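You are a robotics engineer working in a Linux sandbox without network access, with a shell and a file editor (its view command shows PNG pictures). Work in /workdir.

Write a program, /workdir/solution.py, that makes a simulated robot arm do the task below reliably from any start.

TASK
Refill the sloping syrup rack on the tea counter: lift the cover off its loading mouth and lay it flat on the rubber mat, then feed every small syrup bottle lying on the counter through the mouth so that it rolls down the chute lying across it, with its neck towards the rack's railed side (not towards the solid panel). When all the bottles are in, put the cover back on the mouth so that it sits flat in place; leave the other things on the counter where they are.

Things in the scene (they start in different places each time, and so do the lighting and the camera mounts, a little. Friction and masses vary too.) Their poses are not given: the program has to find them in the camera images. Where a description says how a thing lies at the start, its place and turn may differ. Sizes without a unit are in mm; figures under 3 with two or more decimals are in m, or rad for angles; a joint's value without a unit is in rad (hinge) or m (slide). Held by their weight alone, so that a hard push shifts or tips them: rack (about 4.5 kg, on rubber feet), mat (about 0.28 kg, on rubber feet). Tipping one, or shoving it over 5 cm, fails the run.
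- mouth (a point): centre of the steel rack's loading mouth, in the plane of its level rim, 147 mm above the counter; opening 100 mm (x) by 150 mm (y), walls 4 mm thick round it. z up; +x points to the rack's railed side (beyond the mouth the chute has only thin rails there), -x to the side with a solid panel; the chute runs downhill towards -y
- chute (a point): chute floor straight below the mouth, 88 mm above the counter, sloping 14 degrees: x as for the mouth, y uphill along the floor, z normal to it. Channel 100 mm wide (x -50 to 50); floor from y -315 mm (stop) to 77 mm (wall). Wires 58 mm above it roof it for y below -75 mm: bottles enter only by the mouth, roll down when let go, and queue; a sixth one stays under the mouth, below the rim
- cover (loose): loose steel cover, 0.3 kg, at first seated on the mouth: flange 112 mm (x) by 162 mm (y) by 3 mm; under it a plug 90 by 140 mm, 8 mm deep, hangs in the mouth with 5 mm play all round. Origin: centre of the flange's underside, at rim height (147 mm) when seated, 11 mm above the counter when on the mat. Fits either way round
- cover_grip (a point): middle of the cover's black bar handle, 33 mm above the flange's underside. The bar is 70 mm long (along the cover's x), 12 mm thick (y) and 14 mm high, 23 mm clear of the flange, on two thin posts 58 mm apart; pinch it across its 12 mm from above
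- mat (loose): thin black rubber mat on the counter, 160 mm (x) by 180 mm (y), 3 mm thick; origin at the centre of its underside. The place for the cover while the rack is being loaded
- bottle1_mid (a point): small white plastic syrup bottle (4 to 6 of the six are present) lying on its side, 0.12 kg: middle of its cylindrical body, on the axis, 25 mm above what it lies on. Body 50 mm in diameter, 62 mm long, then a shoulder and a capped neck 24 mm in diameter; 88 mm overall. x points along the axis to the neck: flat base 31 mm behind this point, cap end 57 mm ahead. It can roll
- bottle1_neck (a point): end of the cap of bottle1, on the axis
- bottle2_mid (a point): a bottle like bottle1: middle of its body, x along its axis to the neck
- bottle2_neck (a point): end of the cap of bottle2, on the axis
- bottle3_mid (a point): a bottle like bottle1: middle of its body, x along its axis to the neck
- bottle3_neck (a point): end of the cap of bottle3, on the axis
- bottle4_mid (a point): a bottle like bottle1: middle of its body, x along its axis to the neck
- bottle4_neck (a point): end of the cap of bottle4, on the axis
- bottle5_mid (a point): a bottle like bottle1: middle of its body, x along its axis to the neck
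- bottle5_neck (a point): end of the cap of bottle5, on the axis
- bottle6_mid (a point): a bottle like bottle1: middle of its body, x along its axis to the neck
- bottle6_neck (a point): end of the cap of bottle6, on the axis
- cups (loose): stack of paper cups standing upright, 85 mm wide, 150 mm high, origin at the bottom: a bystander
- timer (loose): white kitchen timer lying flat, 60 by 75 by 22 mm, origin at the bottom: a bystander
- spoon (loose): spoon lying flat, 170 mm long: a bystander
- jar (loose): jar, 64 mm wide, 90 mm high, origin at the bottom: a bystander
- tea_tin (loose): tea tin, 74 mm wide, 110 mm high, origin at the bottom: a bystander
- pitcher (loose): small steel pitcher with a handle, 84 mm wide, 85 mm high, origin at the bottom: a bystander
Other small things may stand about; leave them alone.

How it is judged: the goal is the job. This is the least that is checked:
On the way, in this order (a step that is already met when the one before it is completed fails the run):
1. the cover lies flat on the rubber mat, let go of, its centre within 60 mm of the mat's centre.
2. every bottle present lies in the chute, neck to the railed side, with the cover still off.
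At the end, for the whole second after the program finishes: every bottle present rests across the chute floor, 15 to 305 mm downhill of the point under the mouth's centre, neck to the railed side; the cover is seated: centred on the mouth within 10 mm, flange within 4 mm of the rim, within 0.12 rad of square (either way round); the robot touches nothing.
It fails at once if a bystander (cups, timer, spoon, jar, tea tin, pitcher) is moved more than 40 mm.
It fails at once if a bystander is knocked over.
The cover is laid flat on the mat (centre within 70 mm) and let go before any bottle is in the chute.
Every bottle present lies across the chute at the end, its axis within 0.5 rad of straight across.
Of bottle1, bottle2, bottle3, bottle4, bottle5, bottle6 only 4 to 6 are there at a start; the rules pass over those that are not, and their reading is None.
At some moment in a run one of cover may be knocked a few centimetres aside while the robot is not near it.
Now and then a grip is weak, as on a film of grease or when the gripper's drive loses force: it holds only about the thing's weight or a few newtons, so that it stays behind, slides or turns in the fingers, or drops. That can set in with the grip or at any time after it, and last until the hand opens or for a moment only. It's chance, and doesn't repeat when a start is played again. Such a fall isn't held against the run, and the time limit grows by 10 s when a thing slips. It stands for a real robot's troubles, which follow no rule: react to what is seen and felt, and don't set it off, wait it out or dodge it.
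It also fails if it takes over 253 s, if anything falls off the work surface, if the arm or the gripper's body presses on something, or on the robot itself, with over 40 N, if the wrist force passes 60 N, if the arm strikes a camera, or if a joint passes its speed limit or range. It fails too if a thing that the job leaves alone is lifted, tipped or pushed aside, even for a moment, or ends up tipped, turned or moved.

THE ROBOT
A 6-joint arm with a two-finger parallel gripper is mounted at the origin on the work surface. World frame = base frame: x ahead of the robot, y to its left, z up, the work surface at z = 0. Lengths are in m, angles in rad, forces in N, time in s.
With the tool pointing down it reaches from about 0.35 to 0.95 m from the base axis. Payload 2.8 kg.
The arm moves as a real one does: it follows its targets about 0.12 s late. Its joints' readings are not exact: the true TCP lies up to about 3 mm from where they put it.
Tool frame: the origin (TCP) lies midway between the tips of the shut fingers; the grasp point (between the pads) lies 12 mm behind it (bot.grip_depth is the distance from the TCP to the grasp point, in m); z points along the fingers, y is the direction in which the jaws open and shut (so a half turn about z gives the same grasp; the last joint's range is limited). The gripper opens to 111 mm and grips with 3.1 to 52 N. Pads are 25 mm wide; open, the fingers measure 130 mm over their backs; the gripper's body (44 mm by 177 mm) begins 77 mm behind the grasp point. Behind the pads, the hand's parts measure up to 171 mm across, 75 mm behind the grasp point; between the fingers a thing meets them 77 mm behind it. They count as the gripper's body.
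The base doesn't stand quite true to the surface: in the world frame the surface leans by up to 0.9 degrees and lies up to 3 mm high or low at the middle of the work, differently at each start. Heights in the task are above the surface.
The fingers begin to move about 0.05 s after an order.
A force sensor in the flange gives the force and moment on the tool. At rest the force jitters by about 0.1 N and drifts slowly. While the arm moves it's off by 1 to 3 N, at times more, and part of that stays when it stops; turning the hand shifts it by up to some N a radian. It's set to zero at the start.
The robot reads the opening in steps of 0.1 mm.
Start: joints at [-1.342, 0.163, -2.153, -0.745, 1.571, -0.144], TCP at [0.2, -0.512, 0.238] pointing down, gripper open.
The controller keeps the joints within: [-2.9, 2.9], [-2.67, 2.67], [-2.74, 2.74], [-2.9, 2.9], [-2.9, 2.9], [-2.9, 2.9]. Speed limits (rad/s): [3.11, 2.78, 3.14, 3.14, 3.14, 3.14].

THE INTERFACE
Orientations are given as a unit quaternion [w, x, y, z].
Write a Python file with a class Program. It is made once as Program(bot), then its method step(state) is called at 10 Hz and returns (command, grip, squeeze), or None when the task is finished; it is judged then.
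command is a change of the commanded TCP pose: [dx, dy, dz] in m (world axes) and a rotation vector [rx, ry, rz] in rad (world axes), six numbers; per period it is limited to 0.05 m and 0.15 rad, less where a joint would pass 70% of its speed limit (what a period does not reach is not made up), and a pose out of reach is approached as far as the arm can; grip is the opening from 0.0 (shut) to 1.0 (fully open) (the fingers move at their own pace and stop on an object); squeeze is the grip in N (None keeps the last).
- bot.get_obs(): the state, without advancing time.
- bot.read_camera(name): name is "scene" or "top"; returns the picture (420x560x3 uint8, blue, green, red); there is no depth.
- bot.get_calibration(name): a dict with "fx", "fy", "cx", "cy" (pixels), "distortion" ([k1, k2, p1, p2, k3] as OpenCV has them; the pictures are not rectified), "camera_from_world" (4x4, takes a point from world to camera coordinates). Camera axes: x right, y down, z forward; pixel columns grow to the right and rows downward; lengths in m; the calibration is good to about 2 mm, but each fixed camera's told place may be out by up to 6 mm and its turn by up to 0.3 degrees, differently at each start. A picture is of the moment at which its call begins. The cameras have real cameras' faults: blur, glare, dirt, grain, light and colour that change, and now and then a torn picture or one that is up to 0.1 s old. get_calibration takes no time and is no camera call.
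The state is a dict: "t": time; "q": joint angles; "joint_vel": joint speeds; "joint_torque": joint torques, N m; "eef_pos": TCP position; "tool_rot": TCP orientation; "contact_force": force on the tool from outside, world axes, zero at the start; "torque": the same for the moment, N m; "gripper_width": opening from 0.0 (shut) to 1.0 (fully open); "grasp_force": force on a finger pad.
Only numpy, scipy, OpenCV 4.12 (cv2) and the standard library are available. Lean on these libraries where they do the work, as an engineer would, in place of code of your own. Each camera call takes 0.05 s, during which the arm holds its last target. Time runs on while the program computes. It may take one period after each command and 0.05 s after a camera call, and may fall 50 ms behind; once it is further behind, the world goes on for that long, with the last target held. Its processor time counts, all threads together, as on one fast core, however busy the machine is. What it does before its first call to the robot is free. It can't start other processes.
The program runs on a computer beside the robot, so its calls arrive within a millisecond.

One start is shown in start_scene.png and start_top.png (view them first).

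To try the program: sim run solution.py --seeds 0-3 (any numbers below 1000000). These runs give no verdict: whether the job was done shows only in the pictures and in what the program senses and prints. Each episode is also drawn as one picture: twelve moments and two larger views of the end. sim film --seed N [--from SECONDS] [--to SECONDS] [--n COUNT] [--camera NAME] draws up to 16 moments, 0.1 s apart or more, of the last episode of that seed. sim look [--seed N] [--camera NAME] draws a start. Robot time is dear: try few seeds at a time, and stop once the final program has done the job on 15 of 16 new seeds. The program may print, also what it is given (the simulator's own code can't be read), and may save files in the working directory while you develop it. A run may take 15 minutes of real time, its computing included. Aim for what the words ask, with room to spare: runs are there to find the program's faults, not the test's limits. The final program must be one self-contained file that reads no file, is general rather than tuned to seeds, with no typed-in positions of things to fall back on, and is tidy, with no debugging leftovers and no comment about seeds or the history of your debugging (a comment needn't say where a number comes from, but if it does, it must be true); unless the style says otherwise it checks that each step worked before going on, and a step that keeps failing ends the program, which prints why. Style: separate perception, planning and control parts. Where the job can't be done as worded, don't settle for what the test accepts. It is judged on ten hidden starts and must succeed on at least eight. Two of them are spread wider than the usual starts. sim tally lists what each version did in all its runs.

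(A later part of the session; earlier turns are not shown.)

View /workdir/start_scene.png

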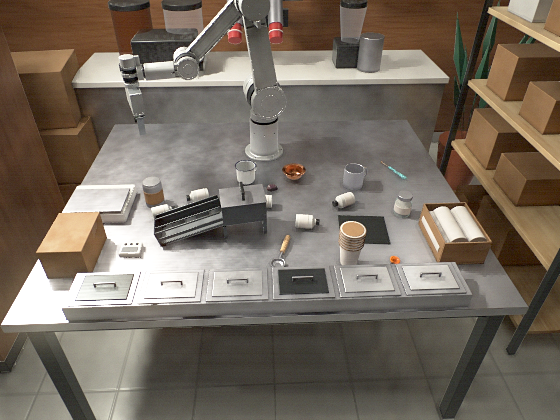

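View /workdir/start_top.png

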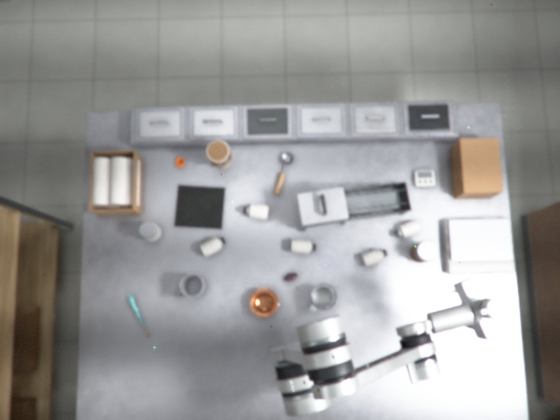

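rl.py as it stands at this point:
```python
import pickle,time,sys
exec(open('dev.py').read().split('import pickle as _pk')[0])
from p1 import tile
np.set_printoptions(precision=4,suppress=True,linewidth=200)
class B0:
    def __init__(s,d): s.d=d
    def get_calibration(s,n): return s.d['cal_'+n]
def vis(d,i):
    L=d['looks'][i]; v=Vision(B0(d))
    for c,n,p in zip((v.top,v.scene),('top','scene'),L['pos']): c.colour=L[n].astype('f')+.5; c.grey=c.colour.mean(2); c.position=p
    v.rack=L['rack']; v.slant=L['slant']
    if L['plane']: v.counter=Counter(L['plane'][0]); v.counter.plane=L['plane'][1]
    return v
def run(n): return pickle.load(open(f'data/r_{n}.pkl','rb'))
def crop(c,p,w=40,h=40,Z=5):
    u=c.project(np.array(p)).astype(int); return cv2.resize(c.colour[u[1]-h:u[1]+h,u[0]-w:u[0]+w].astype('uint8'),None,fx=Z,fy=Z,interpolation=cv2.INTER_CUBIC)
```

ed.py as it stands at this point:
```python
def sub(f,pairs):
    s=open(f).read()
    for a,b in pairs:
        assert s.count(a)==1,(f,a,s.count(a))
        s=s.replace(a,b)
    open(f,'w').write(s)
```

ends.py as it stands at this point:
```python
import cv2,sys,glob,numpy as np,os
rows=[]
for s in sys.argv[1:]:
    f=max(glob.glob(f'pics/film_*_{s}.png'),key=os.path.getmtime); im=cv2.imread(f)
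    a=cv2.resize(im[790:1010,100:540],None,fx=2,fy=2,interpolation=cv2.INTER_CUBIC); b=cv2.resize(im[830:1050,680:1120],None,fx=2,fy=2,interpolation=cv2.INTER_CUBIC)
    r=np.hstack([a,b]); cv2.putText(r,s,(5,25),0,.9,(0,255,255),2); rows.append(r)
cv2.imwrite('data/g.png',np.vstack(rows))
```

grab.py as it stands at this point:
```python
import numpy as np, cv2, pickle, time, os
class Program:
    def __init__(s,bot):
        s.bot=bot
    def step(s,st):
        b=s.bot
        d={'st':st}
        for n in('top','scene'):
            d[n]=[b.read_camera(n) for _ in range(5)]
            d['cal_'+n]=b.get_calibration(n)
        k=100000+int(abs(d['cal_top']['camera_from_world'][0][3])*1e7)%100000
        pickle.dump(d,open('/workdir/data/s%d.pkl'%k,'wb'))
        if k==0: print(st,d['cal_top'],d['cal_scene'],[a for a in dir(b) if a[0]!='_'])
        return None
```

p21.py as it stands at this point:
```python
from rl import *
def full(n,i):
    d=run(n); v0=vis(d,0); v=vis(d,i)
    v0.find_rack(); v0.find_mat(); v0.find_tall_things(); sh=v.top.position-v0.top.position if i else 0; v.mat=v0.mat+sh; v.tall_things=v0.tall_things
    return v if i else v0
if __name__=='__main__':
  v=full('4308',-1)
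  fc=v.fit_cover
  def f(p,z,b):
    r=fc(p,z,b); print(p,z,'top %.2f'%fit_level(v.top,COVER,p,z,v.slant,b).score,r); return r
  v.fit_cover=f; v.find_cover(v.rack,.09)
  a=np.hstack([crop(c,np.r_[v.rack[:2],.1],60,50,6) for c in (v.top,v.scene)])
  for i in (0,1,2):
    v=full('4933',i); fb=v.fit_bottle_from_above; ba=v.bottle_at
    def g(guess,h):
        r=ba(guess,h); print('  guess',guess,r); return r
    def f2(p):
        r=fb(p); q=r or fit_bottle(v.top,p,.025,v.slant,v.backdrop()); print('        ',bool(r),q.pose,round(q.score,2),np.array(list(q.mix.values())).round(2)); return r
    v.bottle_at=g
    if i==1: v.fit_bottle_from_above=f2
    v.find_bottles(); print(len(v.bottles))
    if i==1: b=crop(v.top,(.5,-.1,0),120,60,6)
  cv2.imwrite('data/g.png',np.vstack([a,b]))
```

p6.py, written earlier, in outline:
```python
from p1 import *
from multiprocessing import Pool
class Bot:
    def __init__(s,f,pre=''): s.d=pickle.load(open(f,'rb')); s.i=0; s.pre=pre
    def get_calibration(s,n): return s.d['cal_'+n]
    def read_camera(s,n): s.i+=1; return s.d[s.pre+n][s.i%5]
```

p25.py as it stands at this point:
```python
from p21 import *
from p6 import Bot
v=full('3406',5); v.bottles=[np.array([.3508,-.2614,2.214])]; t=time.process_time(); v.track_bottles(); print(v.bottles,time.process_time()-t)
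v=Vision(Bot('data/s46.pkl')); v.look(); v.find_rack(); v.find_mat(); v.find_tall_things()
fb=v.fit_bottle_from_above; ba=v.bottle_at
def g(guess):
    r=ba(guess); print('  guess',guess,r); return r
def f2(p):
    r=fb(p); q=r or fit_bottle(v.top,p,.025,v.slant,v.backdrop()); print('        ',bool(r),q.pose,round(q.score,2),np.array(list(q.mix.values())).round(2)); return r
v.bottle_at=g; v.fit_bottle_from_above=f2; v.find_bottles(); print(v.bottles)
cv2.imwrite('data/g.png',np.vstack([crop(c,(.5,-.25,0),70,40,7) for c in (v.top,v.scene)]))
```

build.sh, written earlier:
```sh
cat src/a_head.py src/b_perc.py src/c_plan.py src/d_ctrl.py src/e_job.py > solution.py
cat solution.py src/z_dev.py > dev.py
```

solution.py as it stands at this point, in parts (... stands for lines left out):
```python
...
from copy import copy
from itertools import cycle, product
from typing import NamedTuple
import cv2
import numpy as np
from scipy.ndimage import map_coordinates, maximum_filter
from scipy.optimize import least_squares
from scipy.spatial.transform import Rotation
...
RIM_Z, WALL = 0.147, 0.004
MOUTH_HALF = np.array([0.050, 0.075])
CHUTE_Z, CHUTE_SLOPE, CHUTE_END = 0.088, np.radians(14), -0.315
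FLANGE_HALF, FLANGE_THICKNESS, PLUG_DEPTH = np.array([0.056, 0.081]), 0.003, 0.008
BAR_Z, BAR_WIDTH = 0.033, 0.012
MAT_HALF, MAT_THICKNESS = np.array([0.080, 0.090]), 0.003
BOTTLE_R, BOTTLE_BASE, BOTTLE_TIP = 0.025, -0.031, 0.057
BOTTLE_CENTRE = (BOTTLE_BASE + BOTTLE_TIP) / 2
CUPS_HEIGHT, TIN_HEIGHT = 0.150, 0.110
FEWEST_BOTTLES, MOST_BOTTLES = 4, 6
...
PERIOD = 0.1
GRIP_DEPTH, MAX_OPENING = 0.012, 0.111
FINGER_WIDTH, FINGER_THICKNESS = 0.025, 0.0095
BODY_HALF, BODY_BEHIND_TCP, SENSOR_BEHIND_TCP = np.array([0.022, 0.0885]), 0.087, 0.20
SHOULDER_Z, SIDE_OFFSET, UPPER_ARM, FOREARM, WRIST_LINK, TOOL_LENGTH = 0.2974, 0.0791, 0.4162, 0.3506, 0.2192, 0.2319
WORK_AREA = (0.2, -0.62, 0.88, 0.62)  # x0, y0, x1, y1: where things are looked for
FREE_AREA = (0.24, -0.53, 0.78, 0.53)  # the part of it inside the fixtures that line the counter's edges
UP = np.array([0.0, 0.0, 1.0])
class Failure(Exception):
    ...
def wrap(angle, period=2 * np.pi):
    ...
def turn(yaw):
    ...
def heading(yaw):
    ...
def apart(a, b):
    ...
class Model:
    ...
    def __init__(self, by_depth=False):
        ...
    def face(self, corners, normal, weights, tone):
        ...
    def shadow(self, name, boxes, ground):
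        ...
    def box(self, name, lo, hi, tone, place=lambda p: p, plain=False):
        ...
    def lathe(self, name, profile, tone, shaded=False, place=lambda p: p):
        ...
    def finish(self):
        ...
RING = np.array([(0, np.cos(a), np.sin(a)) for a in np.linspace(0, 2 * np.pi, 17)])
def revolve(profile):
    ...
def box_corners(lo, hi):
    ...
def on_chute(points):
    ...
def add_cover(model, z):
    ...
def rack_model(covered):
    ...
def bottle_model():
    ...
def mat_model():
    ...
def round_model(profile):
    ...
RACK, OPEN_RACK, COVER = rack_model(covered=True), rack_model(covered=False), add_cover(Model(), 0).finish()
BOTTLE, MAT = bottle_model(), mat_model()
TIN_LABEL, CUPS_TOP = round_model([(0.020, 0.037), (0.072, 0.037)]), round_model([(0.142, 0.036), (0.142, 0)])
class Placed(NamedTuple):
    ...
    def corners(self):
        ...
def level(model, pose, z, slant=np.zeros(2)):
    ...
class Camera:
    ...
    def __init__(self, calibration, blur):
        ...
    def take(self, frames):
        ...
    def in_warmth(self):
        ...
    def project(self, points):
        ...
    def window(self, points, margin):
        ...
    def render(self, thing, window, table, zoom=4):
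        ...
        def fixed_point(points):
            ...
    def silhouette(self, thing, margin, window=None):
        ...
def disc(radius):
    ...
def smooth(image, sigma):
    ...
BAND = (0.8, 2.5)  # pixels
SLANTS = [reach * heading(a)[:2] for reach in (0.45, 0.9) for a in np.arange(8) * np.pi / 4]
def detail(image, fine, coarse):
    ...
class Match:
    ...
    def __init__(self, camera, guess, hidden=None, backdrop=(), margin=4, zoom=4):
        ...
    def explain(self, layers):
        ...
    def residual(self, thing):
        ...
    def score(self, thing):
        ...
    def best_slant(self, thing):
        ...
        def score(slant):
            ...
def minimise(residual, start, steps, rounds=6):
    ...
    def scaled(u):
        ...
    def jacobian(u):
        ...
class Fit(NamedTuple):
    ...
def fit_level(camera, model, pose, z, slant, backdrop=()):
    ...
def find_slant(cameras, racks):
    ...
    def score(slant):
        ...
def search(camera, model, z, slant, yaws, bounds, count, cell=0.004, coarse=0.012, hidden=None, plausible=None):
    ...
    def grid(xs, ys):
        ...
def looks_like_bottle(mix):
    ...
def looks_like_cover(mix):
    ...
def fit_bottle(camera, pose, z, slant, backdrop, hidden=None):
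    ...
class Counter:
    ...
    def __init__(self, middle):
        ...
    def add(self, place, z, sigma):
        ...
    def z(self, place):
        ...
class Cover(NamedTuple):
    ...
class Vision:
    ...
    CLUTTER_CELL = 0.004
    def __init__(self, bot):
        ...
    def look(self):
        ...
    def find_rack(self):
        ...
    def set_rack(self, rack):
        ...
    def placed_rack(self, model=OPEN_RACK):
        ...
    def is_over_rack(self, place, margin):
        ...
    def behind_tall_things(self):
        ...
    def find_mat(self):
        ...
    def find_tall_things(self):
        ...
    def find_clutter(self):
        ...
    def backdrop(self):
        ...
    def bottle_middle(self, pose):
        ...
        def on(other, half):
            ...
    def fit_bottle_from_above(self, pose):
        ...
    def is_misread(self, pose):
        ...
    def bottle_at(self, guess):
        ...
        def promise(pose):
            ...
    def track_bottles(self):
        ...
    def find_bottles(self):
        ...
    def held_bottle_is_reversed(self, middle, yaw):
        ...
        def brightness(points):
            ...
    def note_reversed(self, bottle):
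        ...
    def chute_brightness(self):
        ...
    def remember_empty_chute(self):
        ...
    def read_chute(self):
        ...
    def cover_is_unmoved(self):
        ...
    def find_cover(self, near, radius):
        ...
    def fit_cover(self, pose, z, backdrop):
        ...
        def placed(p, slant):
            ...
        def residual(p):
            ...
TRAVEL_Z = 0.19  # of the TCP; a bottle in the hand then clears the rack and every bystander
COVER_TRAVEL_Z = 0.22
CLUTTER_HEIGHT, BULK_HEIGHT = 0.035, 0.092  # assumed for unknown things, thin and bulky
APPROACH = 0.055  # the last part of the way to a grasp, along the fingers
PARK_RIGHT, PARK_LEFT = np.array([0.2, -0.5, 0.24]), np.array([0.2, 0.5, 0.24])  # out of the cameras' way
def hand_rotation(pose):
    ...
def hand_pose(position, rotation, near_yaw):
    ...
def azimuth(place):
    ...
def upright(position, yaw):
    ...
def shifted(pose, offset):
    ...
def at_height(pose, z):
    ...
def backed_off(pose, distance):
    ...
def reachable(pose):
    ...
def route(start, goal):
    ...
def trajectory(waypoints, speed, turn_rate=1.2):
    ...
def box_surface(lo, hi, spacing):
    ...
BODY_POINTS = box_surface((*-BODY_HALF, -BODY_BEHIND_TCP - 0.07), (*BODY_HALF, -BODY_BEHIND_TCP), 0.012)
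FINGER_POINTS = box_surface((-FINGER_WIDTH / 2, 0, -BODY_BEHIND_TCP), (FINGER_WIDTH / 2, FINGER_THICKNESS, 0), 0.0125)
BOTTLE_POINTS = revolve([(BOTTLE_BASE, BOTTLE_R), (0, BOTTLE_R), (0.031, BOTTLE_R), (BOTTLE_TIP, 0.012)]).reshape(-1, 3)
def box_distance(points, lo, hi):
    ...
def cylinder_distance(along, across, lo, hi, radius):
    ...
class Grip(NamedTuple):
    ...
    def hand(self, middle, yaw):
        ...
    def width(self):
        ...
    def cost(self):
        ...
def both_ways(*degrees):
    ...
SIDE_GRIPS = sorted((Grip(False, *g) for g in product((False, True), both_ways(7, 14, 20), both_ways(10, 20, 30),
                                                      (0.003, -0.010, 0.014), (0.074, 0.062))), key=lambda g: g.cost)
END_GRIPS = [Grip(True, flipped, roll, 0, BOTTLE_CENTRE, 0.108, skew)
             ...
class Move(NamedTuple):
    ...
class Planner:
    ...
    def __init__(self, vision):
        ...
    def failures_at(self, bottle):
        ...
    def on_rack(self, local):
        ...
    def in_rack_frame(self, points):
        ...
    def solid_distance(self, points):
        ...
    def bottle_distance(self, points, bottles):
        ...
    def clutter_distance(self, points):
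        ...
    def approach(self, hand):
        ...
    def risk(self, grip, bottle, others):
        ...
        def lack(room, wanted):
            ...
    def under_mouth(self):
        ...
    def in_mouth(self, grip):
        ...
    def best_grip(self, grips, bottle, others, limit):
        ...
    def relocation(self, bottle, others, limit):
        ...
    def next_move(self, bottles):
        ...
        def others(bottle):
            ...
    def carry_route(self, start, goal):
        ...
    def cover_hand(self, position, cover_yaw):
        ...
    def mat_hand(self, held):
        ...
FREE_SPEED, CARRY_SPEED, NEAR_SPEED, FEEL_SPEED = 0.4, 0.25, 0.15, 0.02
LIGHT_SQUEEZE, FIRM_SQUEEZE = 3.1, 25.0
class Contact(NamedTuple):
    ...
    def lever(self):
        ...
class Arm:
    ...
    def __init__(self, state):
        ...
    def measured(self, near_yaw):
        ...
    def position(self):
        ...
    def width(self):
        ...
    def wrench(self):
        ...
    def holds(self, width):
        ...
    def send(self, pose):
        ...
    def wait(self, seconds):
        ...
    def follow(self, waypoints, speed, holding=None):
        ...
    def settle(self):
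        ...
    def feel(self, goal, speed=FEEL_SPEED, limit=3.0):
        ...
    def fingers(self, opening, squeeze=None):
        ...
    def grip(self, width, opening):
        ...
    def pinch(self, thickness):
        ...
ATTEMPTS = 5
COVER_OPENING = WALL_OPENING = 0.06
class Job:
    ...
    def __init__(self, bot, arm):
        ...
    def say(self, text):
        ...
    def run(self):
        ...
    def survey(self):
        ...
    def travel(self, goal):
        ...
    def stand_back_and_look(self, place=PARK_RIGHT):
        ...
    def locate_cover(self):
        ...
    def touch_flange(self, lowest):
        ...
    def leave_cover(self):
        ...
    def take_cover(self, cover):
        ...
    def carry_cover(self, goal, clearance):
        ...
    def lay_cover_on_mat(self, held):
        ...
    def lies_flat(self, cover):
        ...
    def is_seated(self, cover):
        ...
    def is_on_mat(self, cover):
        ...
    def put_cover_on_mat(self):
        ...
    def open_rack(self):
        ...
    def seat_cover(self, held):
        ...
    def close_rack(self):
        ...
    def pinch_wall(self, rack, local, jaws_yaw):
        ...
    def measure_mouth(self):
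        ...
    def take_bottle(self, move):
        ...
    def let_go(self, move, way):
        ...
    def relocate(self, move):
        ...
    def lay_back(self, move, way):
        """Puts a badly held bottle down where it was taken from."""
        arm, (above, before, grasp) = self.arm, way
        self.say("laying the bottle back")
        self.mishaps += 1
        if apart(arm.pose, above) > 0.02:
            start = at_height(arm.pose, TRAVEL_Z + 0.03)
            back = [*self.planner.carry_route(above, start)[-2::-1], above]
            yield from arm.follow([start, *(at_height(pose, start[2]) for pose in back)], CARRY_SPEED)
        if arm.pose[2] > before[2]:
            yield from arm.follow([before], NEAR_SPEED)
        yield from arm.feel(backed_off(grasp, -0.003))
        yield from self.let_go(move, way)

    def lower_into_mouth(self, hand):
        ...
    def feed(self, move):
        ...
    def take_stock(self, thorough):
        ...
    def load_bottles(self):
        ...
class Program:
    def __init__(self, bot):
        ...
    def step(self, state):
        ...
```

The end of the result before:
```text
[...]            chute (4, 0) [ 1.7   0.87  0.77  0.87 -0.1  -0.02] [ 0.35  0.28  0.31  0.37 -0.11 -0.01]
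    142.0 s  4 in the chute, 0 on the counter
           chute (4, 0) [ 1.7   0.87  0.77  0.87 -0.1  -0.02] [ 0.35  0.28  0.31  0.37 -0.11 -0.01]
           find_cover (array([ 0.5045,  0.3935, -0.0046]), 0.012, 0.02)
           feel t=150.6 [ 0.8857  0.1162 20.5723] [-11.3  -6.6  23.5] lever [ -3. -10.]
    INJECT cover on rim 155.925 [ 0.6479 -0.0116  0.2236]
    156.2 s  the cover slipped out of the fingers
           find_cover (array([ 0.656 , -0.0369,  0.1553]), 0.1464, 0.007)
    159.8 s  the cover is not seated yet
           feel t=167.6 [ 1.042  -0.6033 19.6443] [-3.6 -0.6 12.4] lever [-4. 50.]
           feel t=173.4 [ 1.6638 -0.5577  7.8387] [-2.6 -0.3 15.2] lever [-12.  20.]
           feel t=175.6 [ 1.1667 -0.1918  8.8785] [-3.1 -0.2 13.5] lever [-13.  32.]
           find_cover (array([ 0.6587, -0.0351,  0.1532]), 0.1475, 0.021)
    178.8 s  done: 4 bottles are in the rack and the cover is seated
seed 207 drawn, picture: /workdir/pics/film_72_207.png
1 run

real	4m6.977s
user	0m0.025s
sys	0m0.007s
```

```bash
cd /workdir && python - <<'E'
from rl import *
d=run('4904')
for st,p,o,_ in d['log']:
    if 77.9<st['t']<80.6: print(round(st['t'],1),round(st['eef_pos'][2],4),round(p[2],4),o,round(st['gripper_width']*.111,4),round(st['grasp_force'],1),np.round(st['contact_force'],1))
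E
```

```text
78.0 0.021 0.0211 0 0.0713 0.0 [-1.2  1.9  0.4]
78.1 0.021 0.0211 0 0.0606 0.0 [-1.3  1.9  0.6]
78.2 0.021 0.0211 0 0.0493 25.1 [-1.5  1.1  1.2]
78.3 0.021 0.0211 0 0.0493 25.0 [-1.1  1.6  0.6]
78.4 0.0212 0.0261 0 0.0514 0.0 [-1.7  1.5 -0.4]
78.5 0.0246 0.0361 0 0.053 0.0 [-1.3  1.6 -1.3]
78.6 0.0342 0.0361 0 0.0506 0.0 [-2.1  2.2 -0.5]
78.7 0.0415 0.0361 0 0.0416 20.5 [-0.7  1.2 -0.7]
78.8 0.0408 0.0361 0 0.0416 21.7 [0.5 2.2 2.7]
78.9 0.0407 0.0361 0 0.0416 23.0 [1.7 2.6 7.4]
79.0 0.0407 0.0361 0 0.0416 23.0 [1.5 2.5 7.4]
79.1 0.0407 0.0361 0 0.0416 23.0 [1.2 2.9 7.4]
79.2 0.0407 0.0361 0 0.0416 23.0 [1.6 2.5 7.3]
79.3 0.0407 0.0361 0 0.0416 23.0 [1.5 2.6 7.3]
79.4 0.0407 0.0346 0 0.0416 23.6 [1.7 2.5 9.7]
79.5 0.0404 0.0331 0 0.0416 32.1 [-5.3 -3.7 41.4]
79.6 0.0403 0.0414 0 0.0418 34.3 [-8.4 -3.6 48.8]
79.7 0.0404 0.0414 0.074 0.0444 0.0 [-0.1  2.4 -0.4]
79.8 0.0418 0.0414 0.074 0.055 0.0 [-0.6  2.2  0. ]
79.9 0.0418 0.0414 0.074 0.0671 0.0 [-0.5  2.3 -0.6]
80.0 0.0415 0.0414 0.074 0.0732 0.0 [-0.9  2.4 -0.8]
80.1 0.0414 0.0414 0.074 0.0739 0.0 [-0.7  2.2 -0.7]
80.2 0.0414 0.0414 0.074 0.074 0.0 [-1.1  2.2 -0.7]
80.3 0.0414 0.0464 0.074 0.074 0.0 [-0.8  1.5 -0.6]
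80.4 0.0446 0.0564 0.074 0.074 0.0 [ 0.1  2.4 -1.2]
80.5 0.054 0.0714 0.074 0.074 0.0 [ 0.6  2.1 -2.9]
80.6 0.0685 0.0864 0.074 0.074 0.0 [-0.8  2.8 -1.3]
```

```bash
cd /workdir && python - <<'E'
from ed import sub
sub('src/e_job.py',[("        yield from arm.feel(backed_off(grasp, -0.003))\n","        if arm.pose[2] > grasp[2] + 0.035:  # any lower, and the bottle has not left the counter\n            yield from arm.feel(backed_off(grasp, -0.003))\n"),
("any lower, and the bottle has not left the counter","any lower, and the bottle may still rest on the counter")])
E
sh build.sh; awk 'length>120{print FILENAME": "FNR}' solution.py; md5sum solution.py; time sim run solution.py --seeds 500-503; python ends.py 500 501 502 503
```

View /workdir/data/g.png

```text
1993158153f100d811d23f32825d068a  solution.py
seed 500: ran (170.77 s, 9.72 s of it while the program computed)
  peaks (forces smoothed over 0.04 s; joint_speed as a share of its limit): {'wrist_N': 27.37, 'joint_speed': 0.47}
  printed:
      2.9 s  found the rack, the mat and 6 bottles
     33.9 s  the mouth is 5 mm from where it was seen
     37.1 s  the cover lies on the mat
     56.1 s  1 in the chute, 5 on the counter
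     73.0 s  2 in the chute, 4 on the counter
     91.7 s  3 in the chute, 3 on the counter
    109.0 s  4 in the chute, 2 on the counter
    126.1 s  5 in the chute, 1 on the counter
    144.2 s  6 in the chute, 0 on the counter
    168.2 s  done: 6 bottles are in the rack and the cover is seated
seed 501: ran (181.74 s, 16.74 s of it while the program computed)
  peaks (forces smoothed over 0.04 s; joint_speed as a share of its limit): {'wrist_N': 38.01, 'joint_speed': 0.57}
  printed:
      3.0 s  found the rack, the mat and 4 bottles
     34.5 s  the mouth is 9 mm from where it was seen
     58.6 s  the cover lies on the mat
     79.4 s  1 in the chute, 3 on the counter
     96.9 s  2 in the chute, 2 on the counter
    114.4 s  3 in the chute, 1 on the counter
    114.4 s  moving a bottle to where the hand has room
    130.2 s  3 in the chute, 1 on the counter
    156.1 s  4 in the chute, 0 on the counter
    179.4 s  done: 4 bottles are in the rack and the cover is seated
seed 502: ran (197.26 s, 13.96 s of it while the program computed)
  peaks (forces smoothed over 0.04 s; joint_speed as a share of its limit): {'wrist_N': 27.76, 'joint_speed': 0.47}
  printed:
      4.5 s  found the rack, the mat and 6 bottles
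     35.9 s  the mouth is 6 mm from where it was seen
     38.9 s  the cover lies on the mat
     58.2 s  1 in the chute, 5 on the counter
     58.2 s  the cover has been knocked aside
     79.5 s  the cover lies on the mat
     79.5 s  1 in the chute, 5 on the counter
     98.0 s  2 in the chute, 4 on the counter
    115.3 s  3 in the chute, 3 on the counter
    133.2 s  4 in the chute, 2 on the counter
    151.4 s  5 in the chute, 1 on the counter
    169.8 s  6 in the chute, 0 on the counter
    194.5 s  done: 6 bottles are in the rack and the cover is seated
seed 503: ran (179.24 s, 14.79 s of it while the program computed)
  peaks (forces smoothed over 0.04 s; joint_speed as a share of its limit): {'wrist_N': 25.23, 'joint_speed': 0.65}
  printed:
      3.7 s  found the rack, the mat and 5 bottles
     34.5 s  the mouth is 5 mm from where it was seen
     57.8 s  the cover lies on the mat
     77.7 s  1 in the chute, 4 on the counter
     94.8 s  2 in the chute, 3 on the counter
    112.3 s  3 in the chute, 2 on the counter
    129.1 s  4 in the chute, 1 on the counter
    153.5 s  5 in the chute, 0 on the counter
    176.4 s  done: 5 bottles are in the rack and the cover is seated
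seed 500 drawn, picture: /workdir/pics/film_76_500.png
seed 501 drawn, picture: /workdir/pics/film_76_501.png
seed 502 drawn, picture: /workdir/pics/film_76_502.png
seed 503 drawn, picture: /workdir/pics/film_76_503.png
4 run

real	5m26.279s
user	0m0.047s
sys	0m0.000s
```

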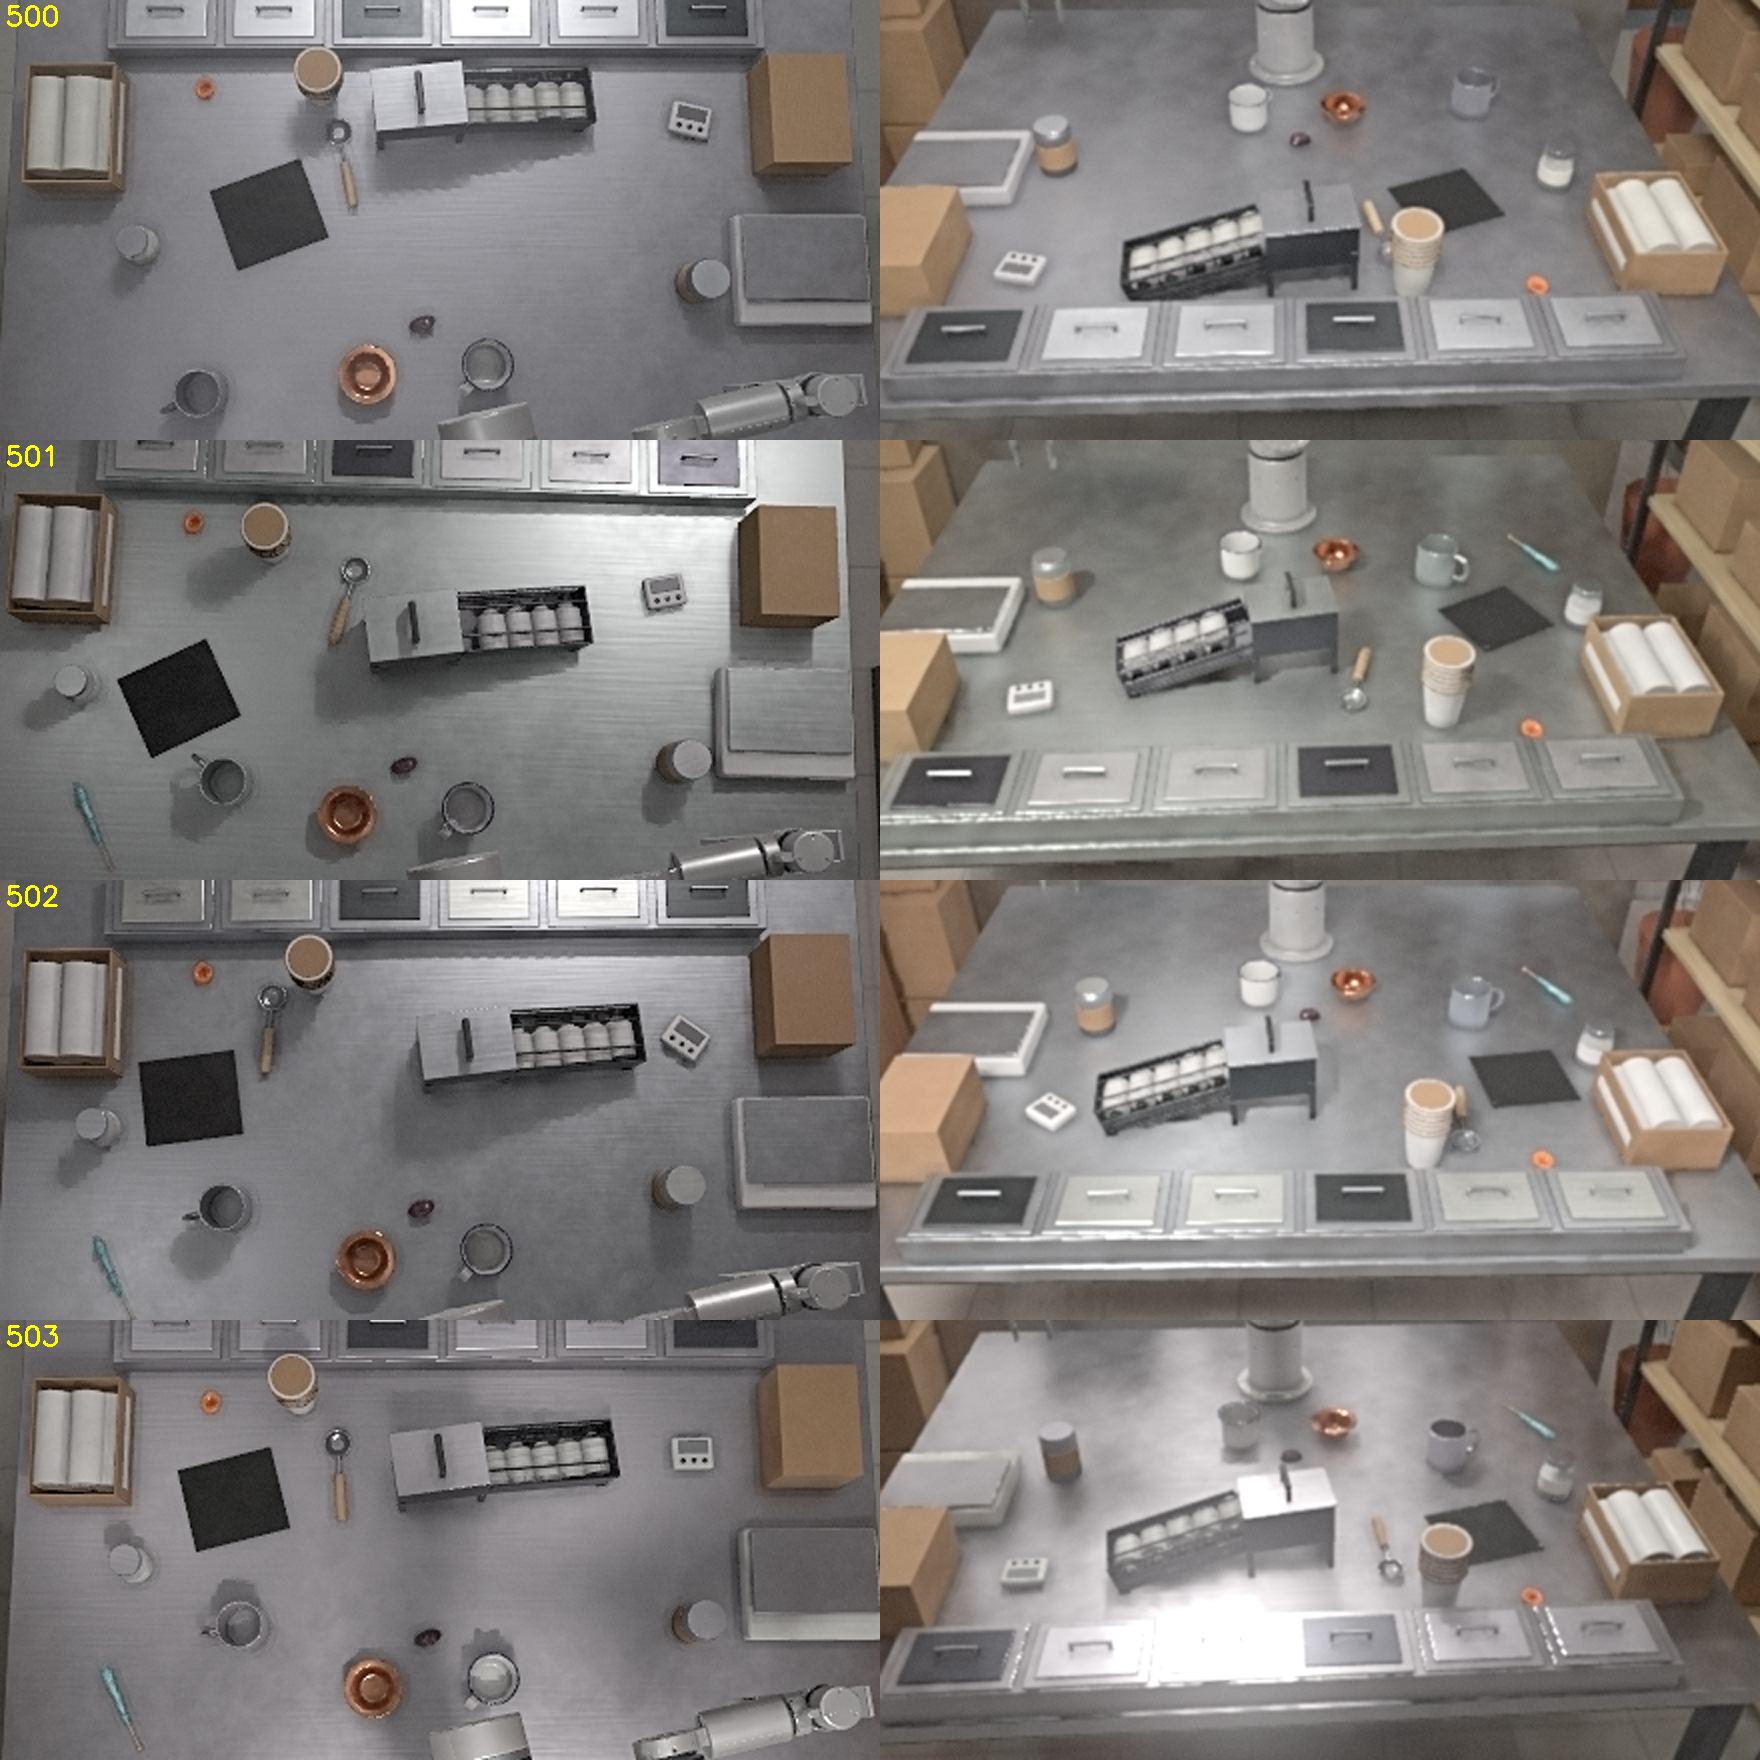

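```bash
cd /workdir && sim run solution.py --seeds 504-507; python ends.py 504 505 506 507; sim tally | tail -12
```

View /workdir/data/g.png

```text
seed 504: ran (178.49 s, 14.04 s of it while the program computed)
  peaks (forces smoothed over 0.04 s; joint_speed as a share of its limit): {'wrist_N': 29.44, 'joint_speed': 0.65}
  printed:
      4.0 s  found the rack, the mat and 5 bottles
     36.0 s  the mouth is 4 mm from where it was seen
     59.7 s  the cover lies on the mat
     79.7 s  1 in the chute, 4 on the counter
     96.0 s  2 in the chute, 3 on the counter
    113.7 s  3 in the chute, 2 on the counter
    131.0 s  4 in the chute, 1 on the counter
    153.3 s  5 in the chute, 0 on the counter
    175.9 s  done: 5 bottles are in the rack and the cover is seated
seed 505: ran (184.22 s, 15.88 s of it while the program computed)
  peaks (forces smoothed over 0.04 s; joint_speed as a share of its limit): {'wrist_N': 26.1, 'joint_speed': 0.53}
  printed:
      4.7 s  found the rack, the mat and 4 bottles
     35.5 s  the mouth is 2 mm from where it was seen
     59.3 s  the cover lies on the mat
     73.8 s  the bottle landed on something, 10 mm above the chute floor
     73.8 s  laying the bottle back
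     83.3 s  0 in the chute, 4 on the counter
    100.2 s  1 in the chute, 3 on the counter
    117.2 s  2 in the chute, 2 on the counter
    134.5 s  3 in the chute, 1 on the counter
    159.2 s  4 in the chute, 0 on the counter
    181.8 s  done: 4 bottles are in the rack and the cover is seated
seed 506: ran (174.69 s, 12.44 s of it while the program computed)
  peaks (forces smoothed over 0.04 s; joint_speed as a share of its limit): {'wrist_N': 26.13, 'joint_speed': 0.55}
  printed:
      4.8 s  found the rack, the mat and 6 bottles
     35.9 s  the mouth is 2 mm from where it was seen
     38.9 s  the cover lies on the mat
     58.9 s  1 in the chute, 5 on the counter
     77.1 s  2 in the chute, 4 on the counter
     95.8 s  3 in the chute, 3 on the counter
    113.1 s  4 in the chute, 2 on the counter
    130.7 s  5 in the chute, 1 on the counter
    147.9 s  6 in the chute, 0 on the counter
    172.2 s  done: 6 bottles are in the rack and the cover is seated
seed 507: ran (180.25 s, 15.65 s of it while the program computed)
  peaks (forces smoothed over 0.04 s; joint_speed as a share of its limit): {'wrist_N': 30.83, 'joint_speed': 0.57}
  printed:
      3.8 s  found the rack, the mat and 5 bottles
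     34.5 s  the mouth is 7 mm from where it was seen
     58.3 s  the cover lies on the mat
     77.3 s  1 in the chute, 4 on the counter
     94.6 s  2 in the chute, 3 on the counter
    113.1 s  3 in the chute, 2 on the counter
    123.0 s  the fingers did not close on a bottle
    128.6 s  3 in the chute, 2 on the counter
    136.4 s  the fingers did not close on a bottle
    141.9 s  3 in the chute, 2 on the counter
    151.8 s  the fingers did not close on a bottle
    157.4 s  3 in the chute, 2 on the counter
    175.5 s  4 in the chute, 1 on the counter
    175.5 s  giving up: a bottle on the counter cannot be gripped
seed 504 drawn, picture: /workdir/pics/film_80_504.png
seed 505 drawn, picture: /workdir/pics/film_80_505.png
seed 506 drawn, picture: /workdir/pics/film_80_506.png
seed 507 drawn, picture: /workdir/pics/film_80_507.png
4 run
version 4, dev.py: 1 runs, on seeds 0; peak wrist force 33 N, highest fall 0 mm, largest shift of a thing to be left alone 0 mm
version 5, dev.py: 2 runs, on seeds 0-1; peak wrist force 33 N, highest fall 2 mm, largest shift of a thing to be left alone 0 mm
version 6, grab.py: 31 runs, on seeds 100-129,301; peak wrist force 0 N, highest fall 0 mm, largest shift of a thing to be left alone 0 mm
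version 7, dev.py: 3 runs, on seeds 200-202; peak wrist force 65 N, highest fall 2 mm, largest shift of a thing to be left alone 0 mm
version 8, inj.py: 3 runs, on seeds 203-205; peak wrist force 41 N, highest fall 129 mm, largest shift of a thing to be left alone 26 mm
version 9, dev.py: 2 runs, on seeds 206-207; peak wrist force 32 N, highest fall 2 mm, largest shift of a thing to be left alone 0 mm
version 10, inj.py: 1 runs, on seeds 203; peak wrist force 60 N, highest fall 62 mm, largest shift of a thing to be left alone 0 mm
version 11, solution.py: 4 runs, on seeds 300-303; peak wrist force 34 N, highest fall 2 mm, largest shift of a thing to be left alone 0 mm
version 12, dev.py: 1 runs, on seeds 300; peak wrist force 41 N, highest fall 2 mm, largest shift of a thing to be left alone 0 mm
version 13, solution.py: 4 runs, on seeds 400-403; peak wrist force 31 N, highest fall 2 mm, largest shift of a thing to be left alone 2 mm
version 14, inj.py: 1 runs, on seeds 207; peak wrist force 53 N, highest fall 32 mm, largest shift of a thing to be left alone 0 mm
version 15, solution.py as it stands: 8 runs, on seeds 500-507; peak wrist force 38 N, highest fall 2 mm, largest shift of a thing to be left alone 0 mm
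```

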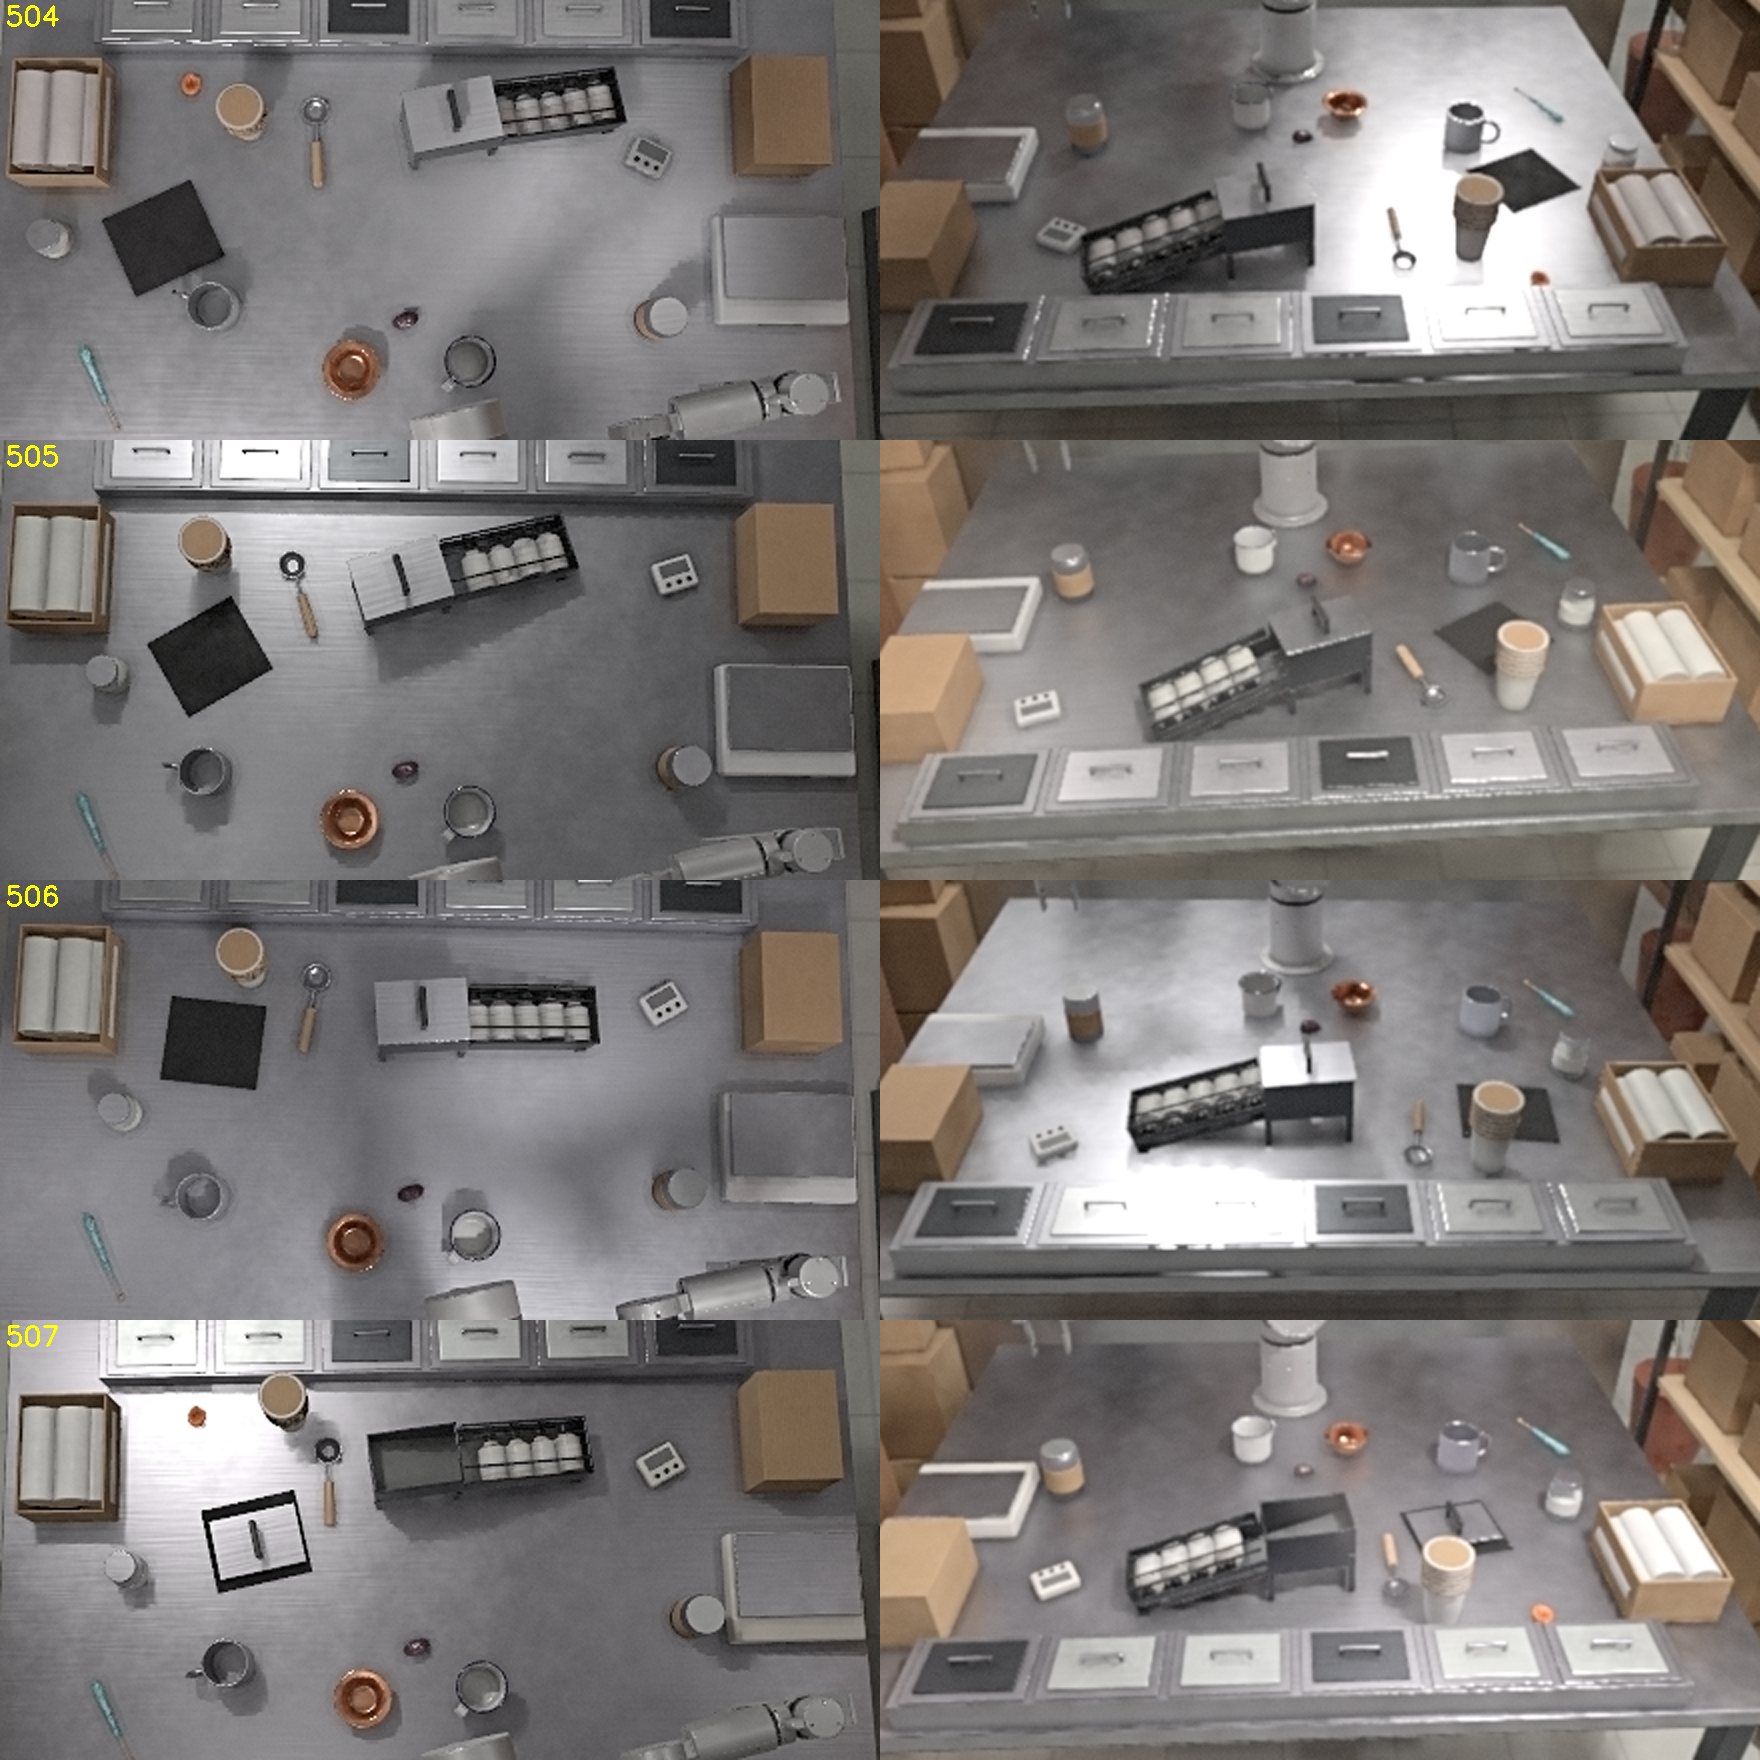

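```bash
cd /workdir && export OMP_NUM_THREADS=1 && sim run grab.py --seeds 507 | head -1; mv data/s1?????.pkl data/s47.pkl; sim film --seed 400 --from 20 --to 58 --n 6 --camera top; cat > p25.py <<'E'
from p21 import *
from p6 import Bot
v=Vision(Bot('data/s47.pkl')); v.look(); v.find_rack(); v.find_mat(); v.find_tall_things()
fb=v.fit_bottle_from_above; ba=v.bottle_at
def g(guess):
    r=ba(guess); print('  guess',guess,r); return r
def f2(p):
    r=fb(p); q=r or fit_bottle(v.top,p,.025,v.slant,v.backdrop()); print('        ',bool(r),q.pose,round(q.score,2),np.array(list(q.mix.values())).round(2)); return r
v.bottle_at=g; v.fit_bottle_from_above=f2; v.find_bottles(); print(v.bottles)
cv2.imwrite('data/g.png',np.vstack([np.hstack([crop(c,(*b[:2],.025),25,25,5) for b in v.bottles]) for c in (v.top,v.scene)]))
E
python p25.py; ls -t pics | head -1; cp pics/$(ls -t pics | grep part | head -1) data/g1.png
```

View /workdir/data/g.png

View /workdir/data/g1.png

```text
seed 507: ran (1.8 s)
picture: /workdir/pics/part_5_400.png
         True [ 0.364  -0.2295  0.2382] 0.97 [-0.16  0.08  0.05  0.3   0.64  0.05 -0.39]
         True [ 0.3724 -0.2263  3.3505] 0.85 [-0.22  0.07  0.15 -0.16  0.64  0.12 -0.31]
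  guess [ 0.364  -0.23    0.2618] [ 0.364  -0.2295  0.2382]
         True [ 0.3966 -0.3274  0.0579] 0.96 [-0.21 -0.01 -0.03  0.31  0.64  0.03 -0.44]
         True [ 0.4041 -0.3257  3.2223] 0.81 [-0.21  0.06 -0.01 -0.16  0.63  0.13 -0.28]
  guess [ 0.396 -0.326  0.   ] [ 0.3966 -0.3274  0.0579]
         True [ 0.3838  0.1994 -0.533 ] 0.95 [-0.31 -0.33 -0.05  0.17  0.62 -0.03 -0.56]
         False [0.3845 0.1946 2.5922] 0.68 [-0.28 -0.15 -0.36 -0.19  0.49  0.11 -0.05]
  guess [ 0.38    0.198  -0.5236] [ 0.3838  0.1994 -0.533 ]
         False [ 0.7379  0.4698 -1.0566] 0.72 [-0.1   0.14 -0.89  0.07 -0.19  0.   -0.3 ]
         False [0.7334 0.4733 2.0144] 0.46 [-0.36  0.03  0.02 -0.03 -0.02 -0.02  0.  ]
  guess [ 0.732   0.478  -1.0472] None
         True [ 0.5072  0.1105 -1.657 ] 0.88 [-0.28 -0.37 -0.17  0.12  0.63  0.06 -0.48]
         False [0.5031 0.105  1.5331] 0.73 [-0.24 -0.31  0.07 -0.2   0.5  -0.02 -0.06]
  guess [ 0.504   0.11   -1.5708] [ 0.5072  0.1105 -1.657 ]
         True [0.7069 0.4205 0.3178] 0.76 [ 0.02 -0.17 -0.22 -0.01  0.17 -0.   -0.7 ]
         False [0.7143 0.4032 3.6146] 0.45 [-0.44  0.   -0.01 -0.04 -0.04  0.03 -0.  ]
  guess [0.708  0.422  0.2618] None
         False [ 0.7555  0.4707 -1.5543] 0.61 [-0.07  0.18 -0.79  0.06 -0.29  0.02 -0.14]
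         False [0.7559 0.4682 1.5145] 0.44 [-0.09 -0.17  0.39  0.    0.11 -0.03 -0.03]
  guess [ 0.756   0.474  -1.5708] None
         True [ 0.7088  0.4504 -0.297 ] 0.8 [-0.04 -0.2  -0.33 -0.03  0.18 -0.01 -0.72]
         False [0.7114 0.4517 2.6399] 0.39 [-0.32  0.04 -0.02 -0.03 -0.04 -0.01  0.  ]
  guess [ 0.708   0.45   -0.2618] [ 0.7088  0.4504 -0.297 ]
         True [0.7557 0.3864 1.5656] 0.84 [-0.03 -0.18 -0.26  0.05  0.15 -0.   -0.8 ]
         False [0.7534 0.4141 4.6933] 0.45 [-0.1   0.3  -0.24  0.1  -0.6   0.24 -0.03]
  guess [0.756  0.398  1.5708] None
         False [0.5577 0.3548 1.7445] 0.23 [-0.05 -1.05  0.01  0.04 -0.01  0.01 -1.04]
         False [0.573  0.3558 4.9252] -4.39 [-0.99  1.02 -1.72  1.85 -2.93  0.03 -2.12]
  guess [0.572  0.362  1.8326] None
         False [ 0.4819  0.3184 -1.5479] 0.33 [-0.5  -1.68 -0.01  0.1   0.19 -0.15 -1.64]
         False [0.4797 0.3315 1.7335] 0.29 [-0.5  -2.23  0.13 -0.13  0.04  0.21 -2.05]
  guess [ 0.484   0.322  -1.5708] None
         False [ 0.5749  0.3892 -2.8999] 0.0 [-0.01 -0.51  0.06  0.02  0.08 -0.86 -0.83]
         False [0.5751 0.3889 0.2425] -0.07 [-0.03 -0.43 -0.03 -0.02  0.05  0.76 -0.01]
  guess [ 0.572   0.394  -3.1416] None
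[array([ 0.364 , -0.2295,  0.2382]), array([ 0.3966, -0.3274,  0.0579]), array([ 0.3838,  0.1994, -0.533 ]), array([ 0.5072,  0.1105, -1.657 ]), array([ 0.7088,  0.4504, -0.297 ])]
part_5_400.png
```

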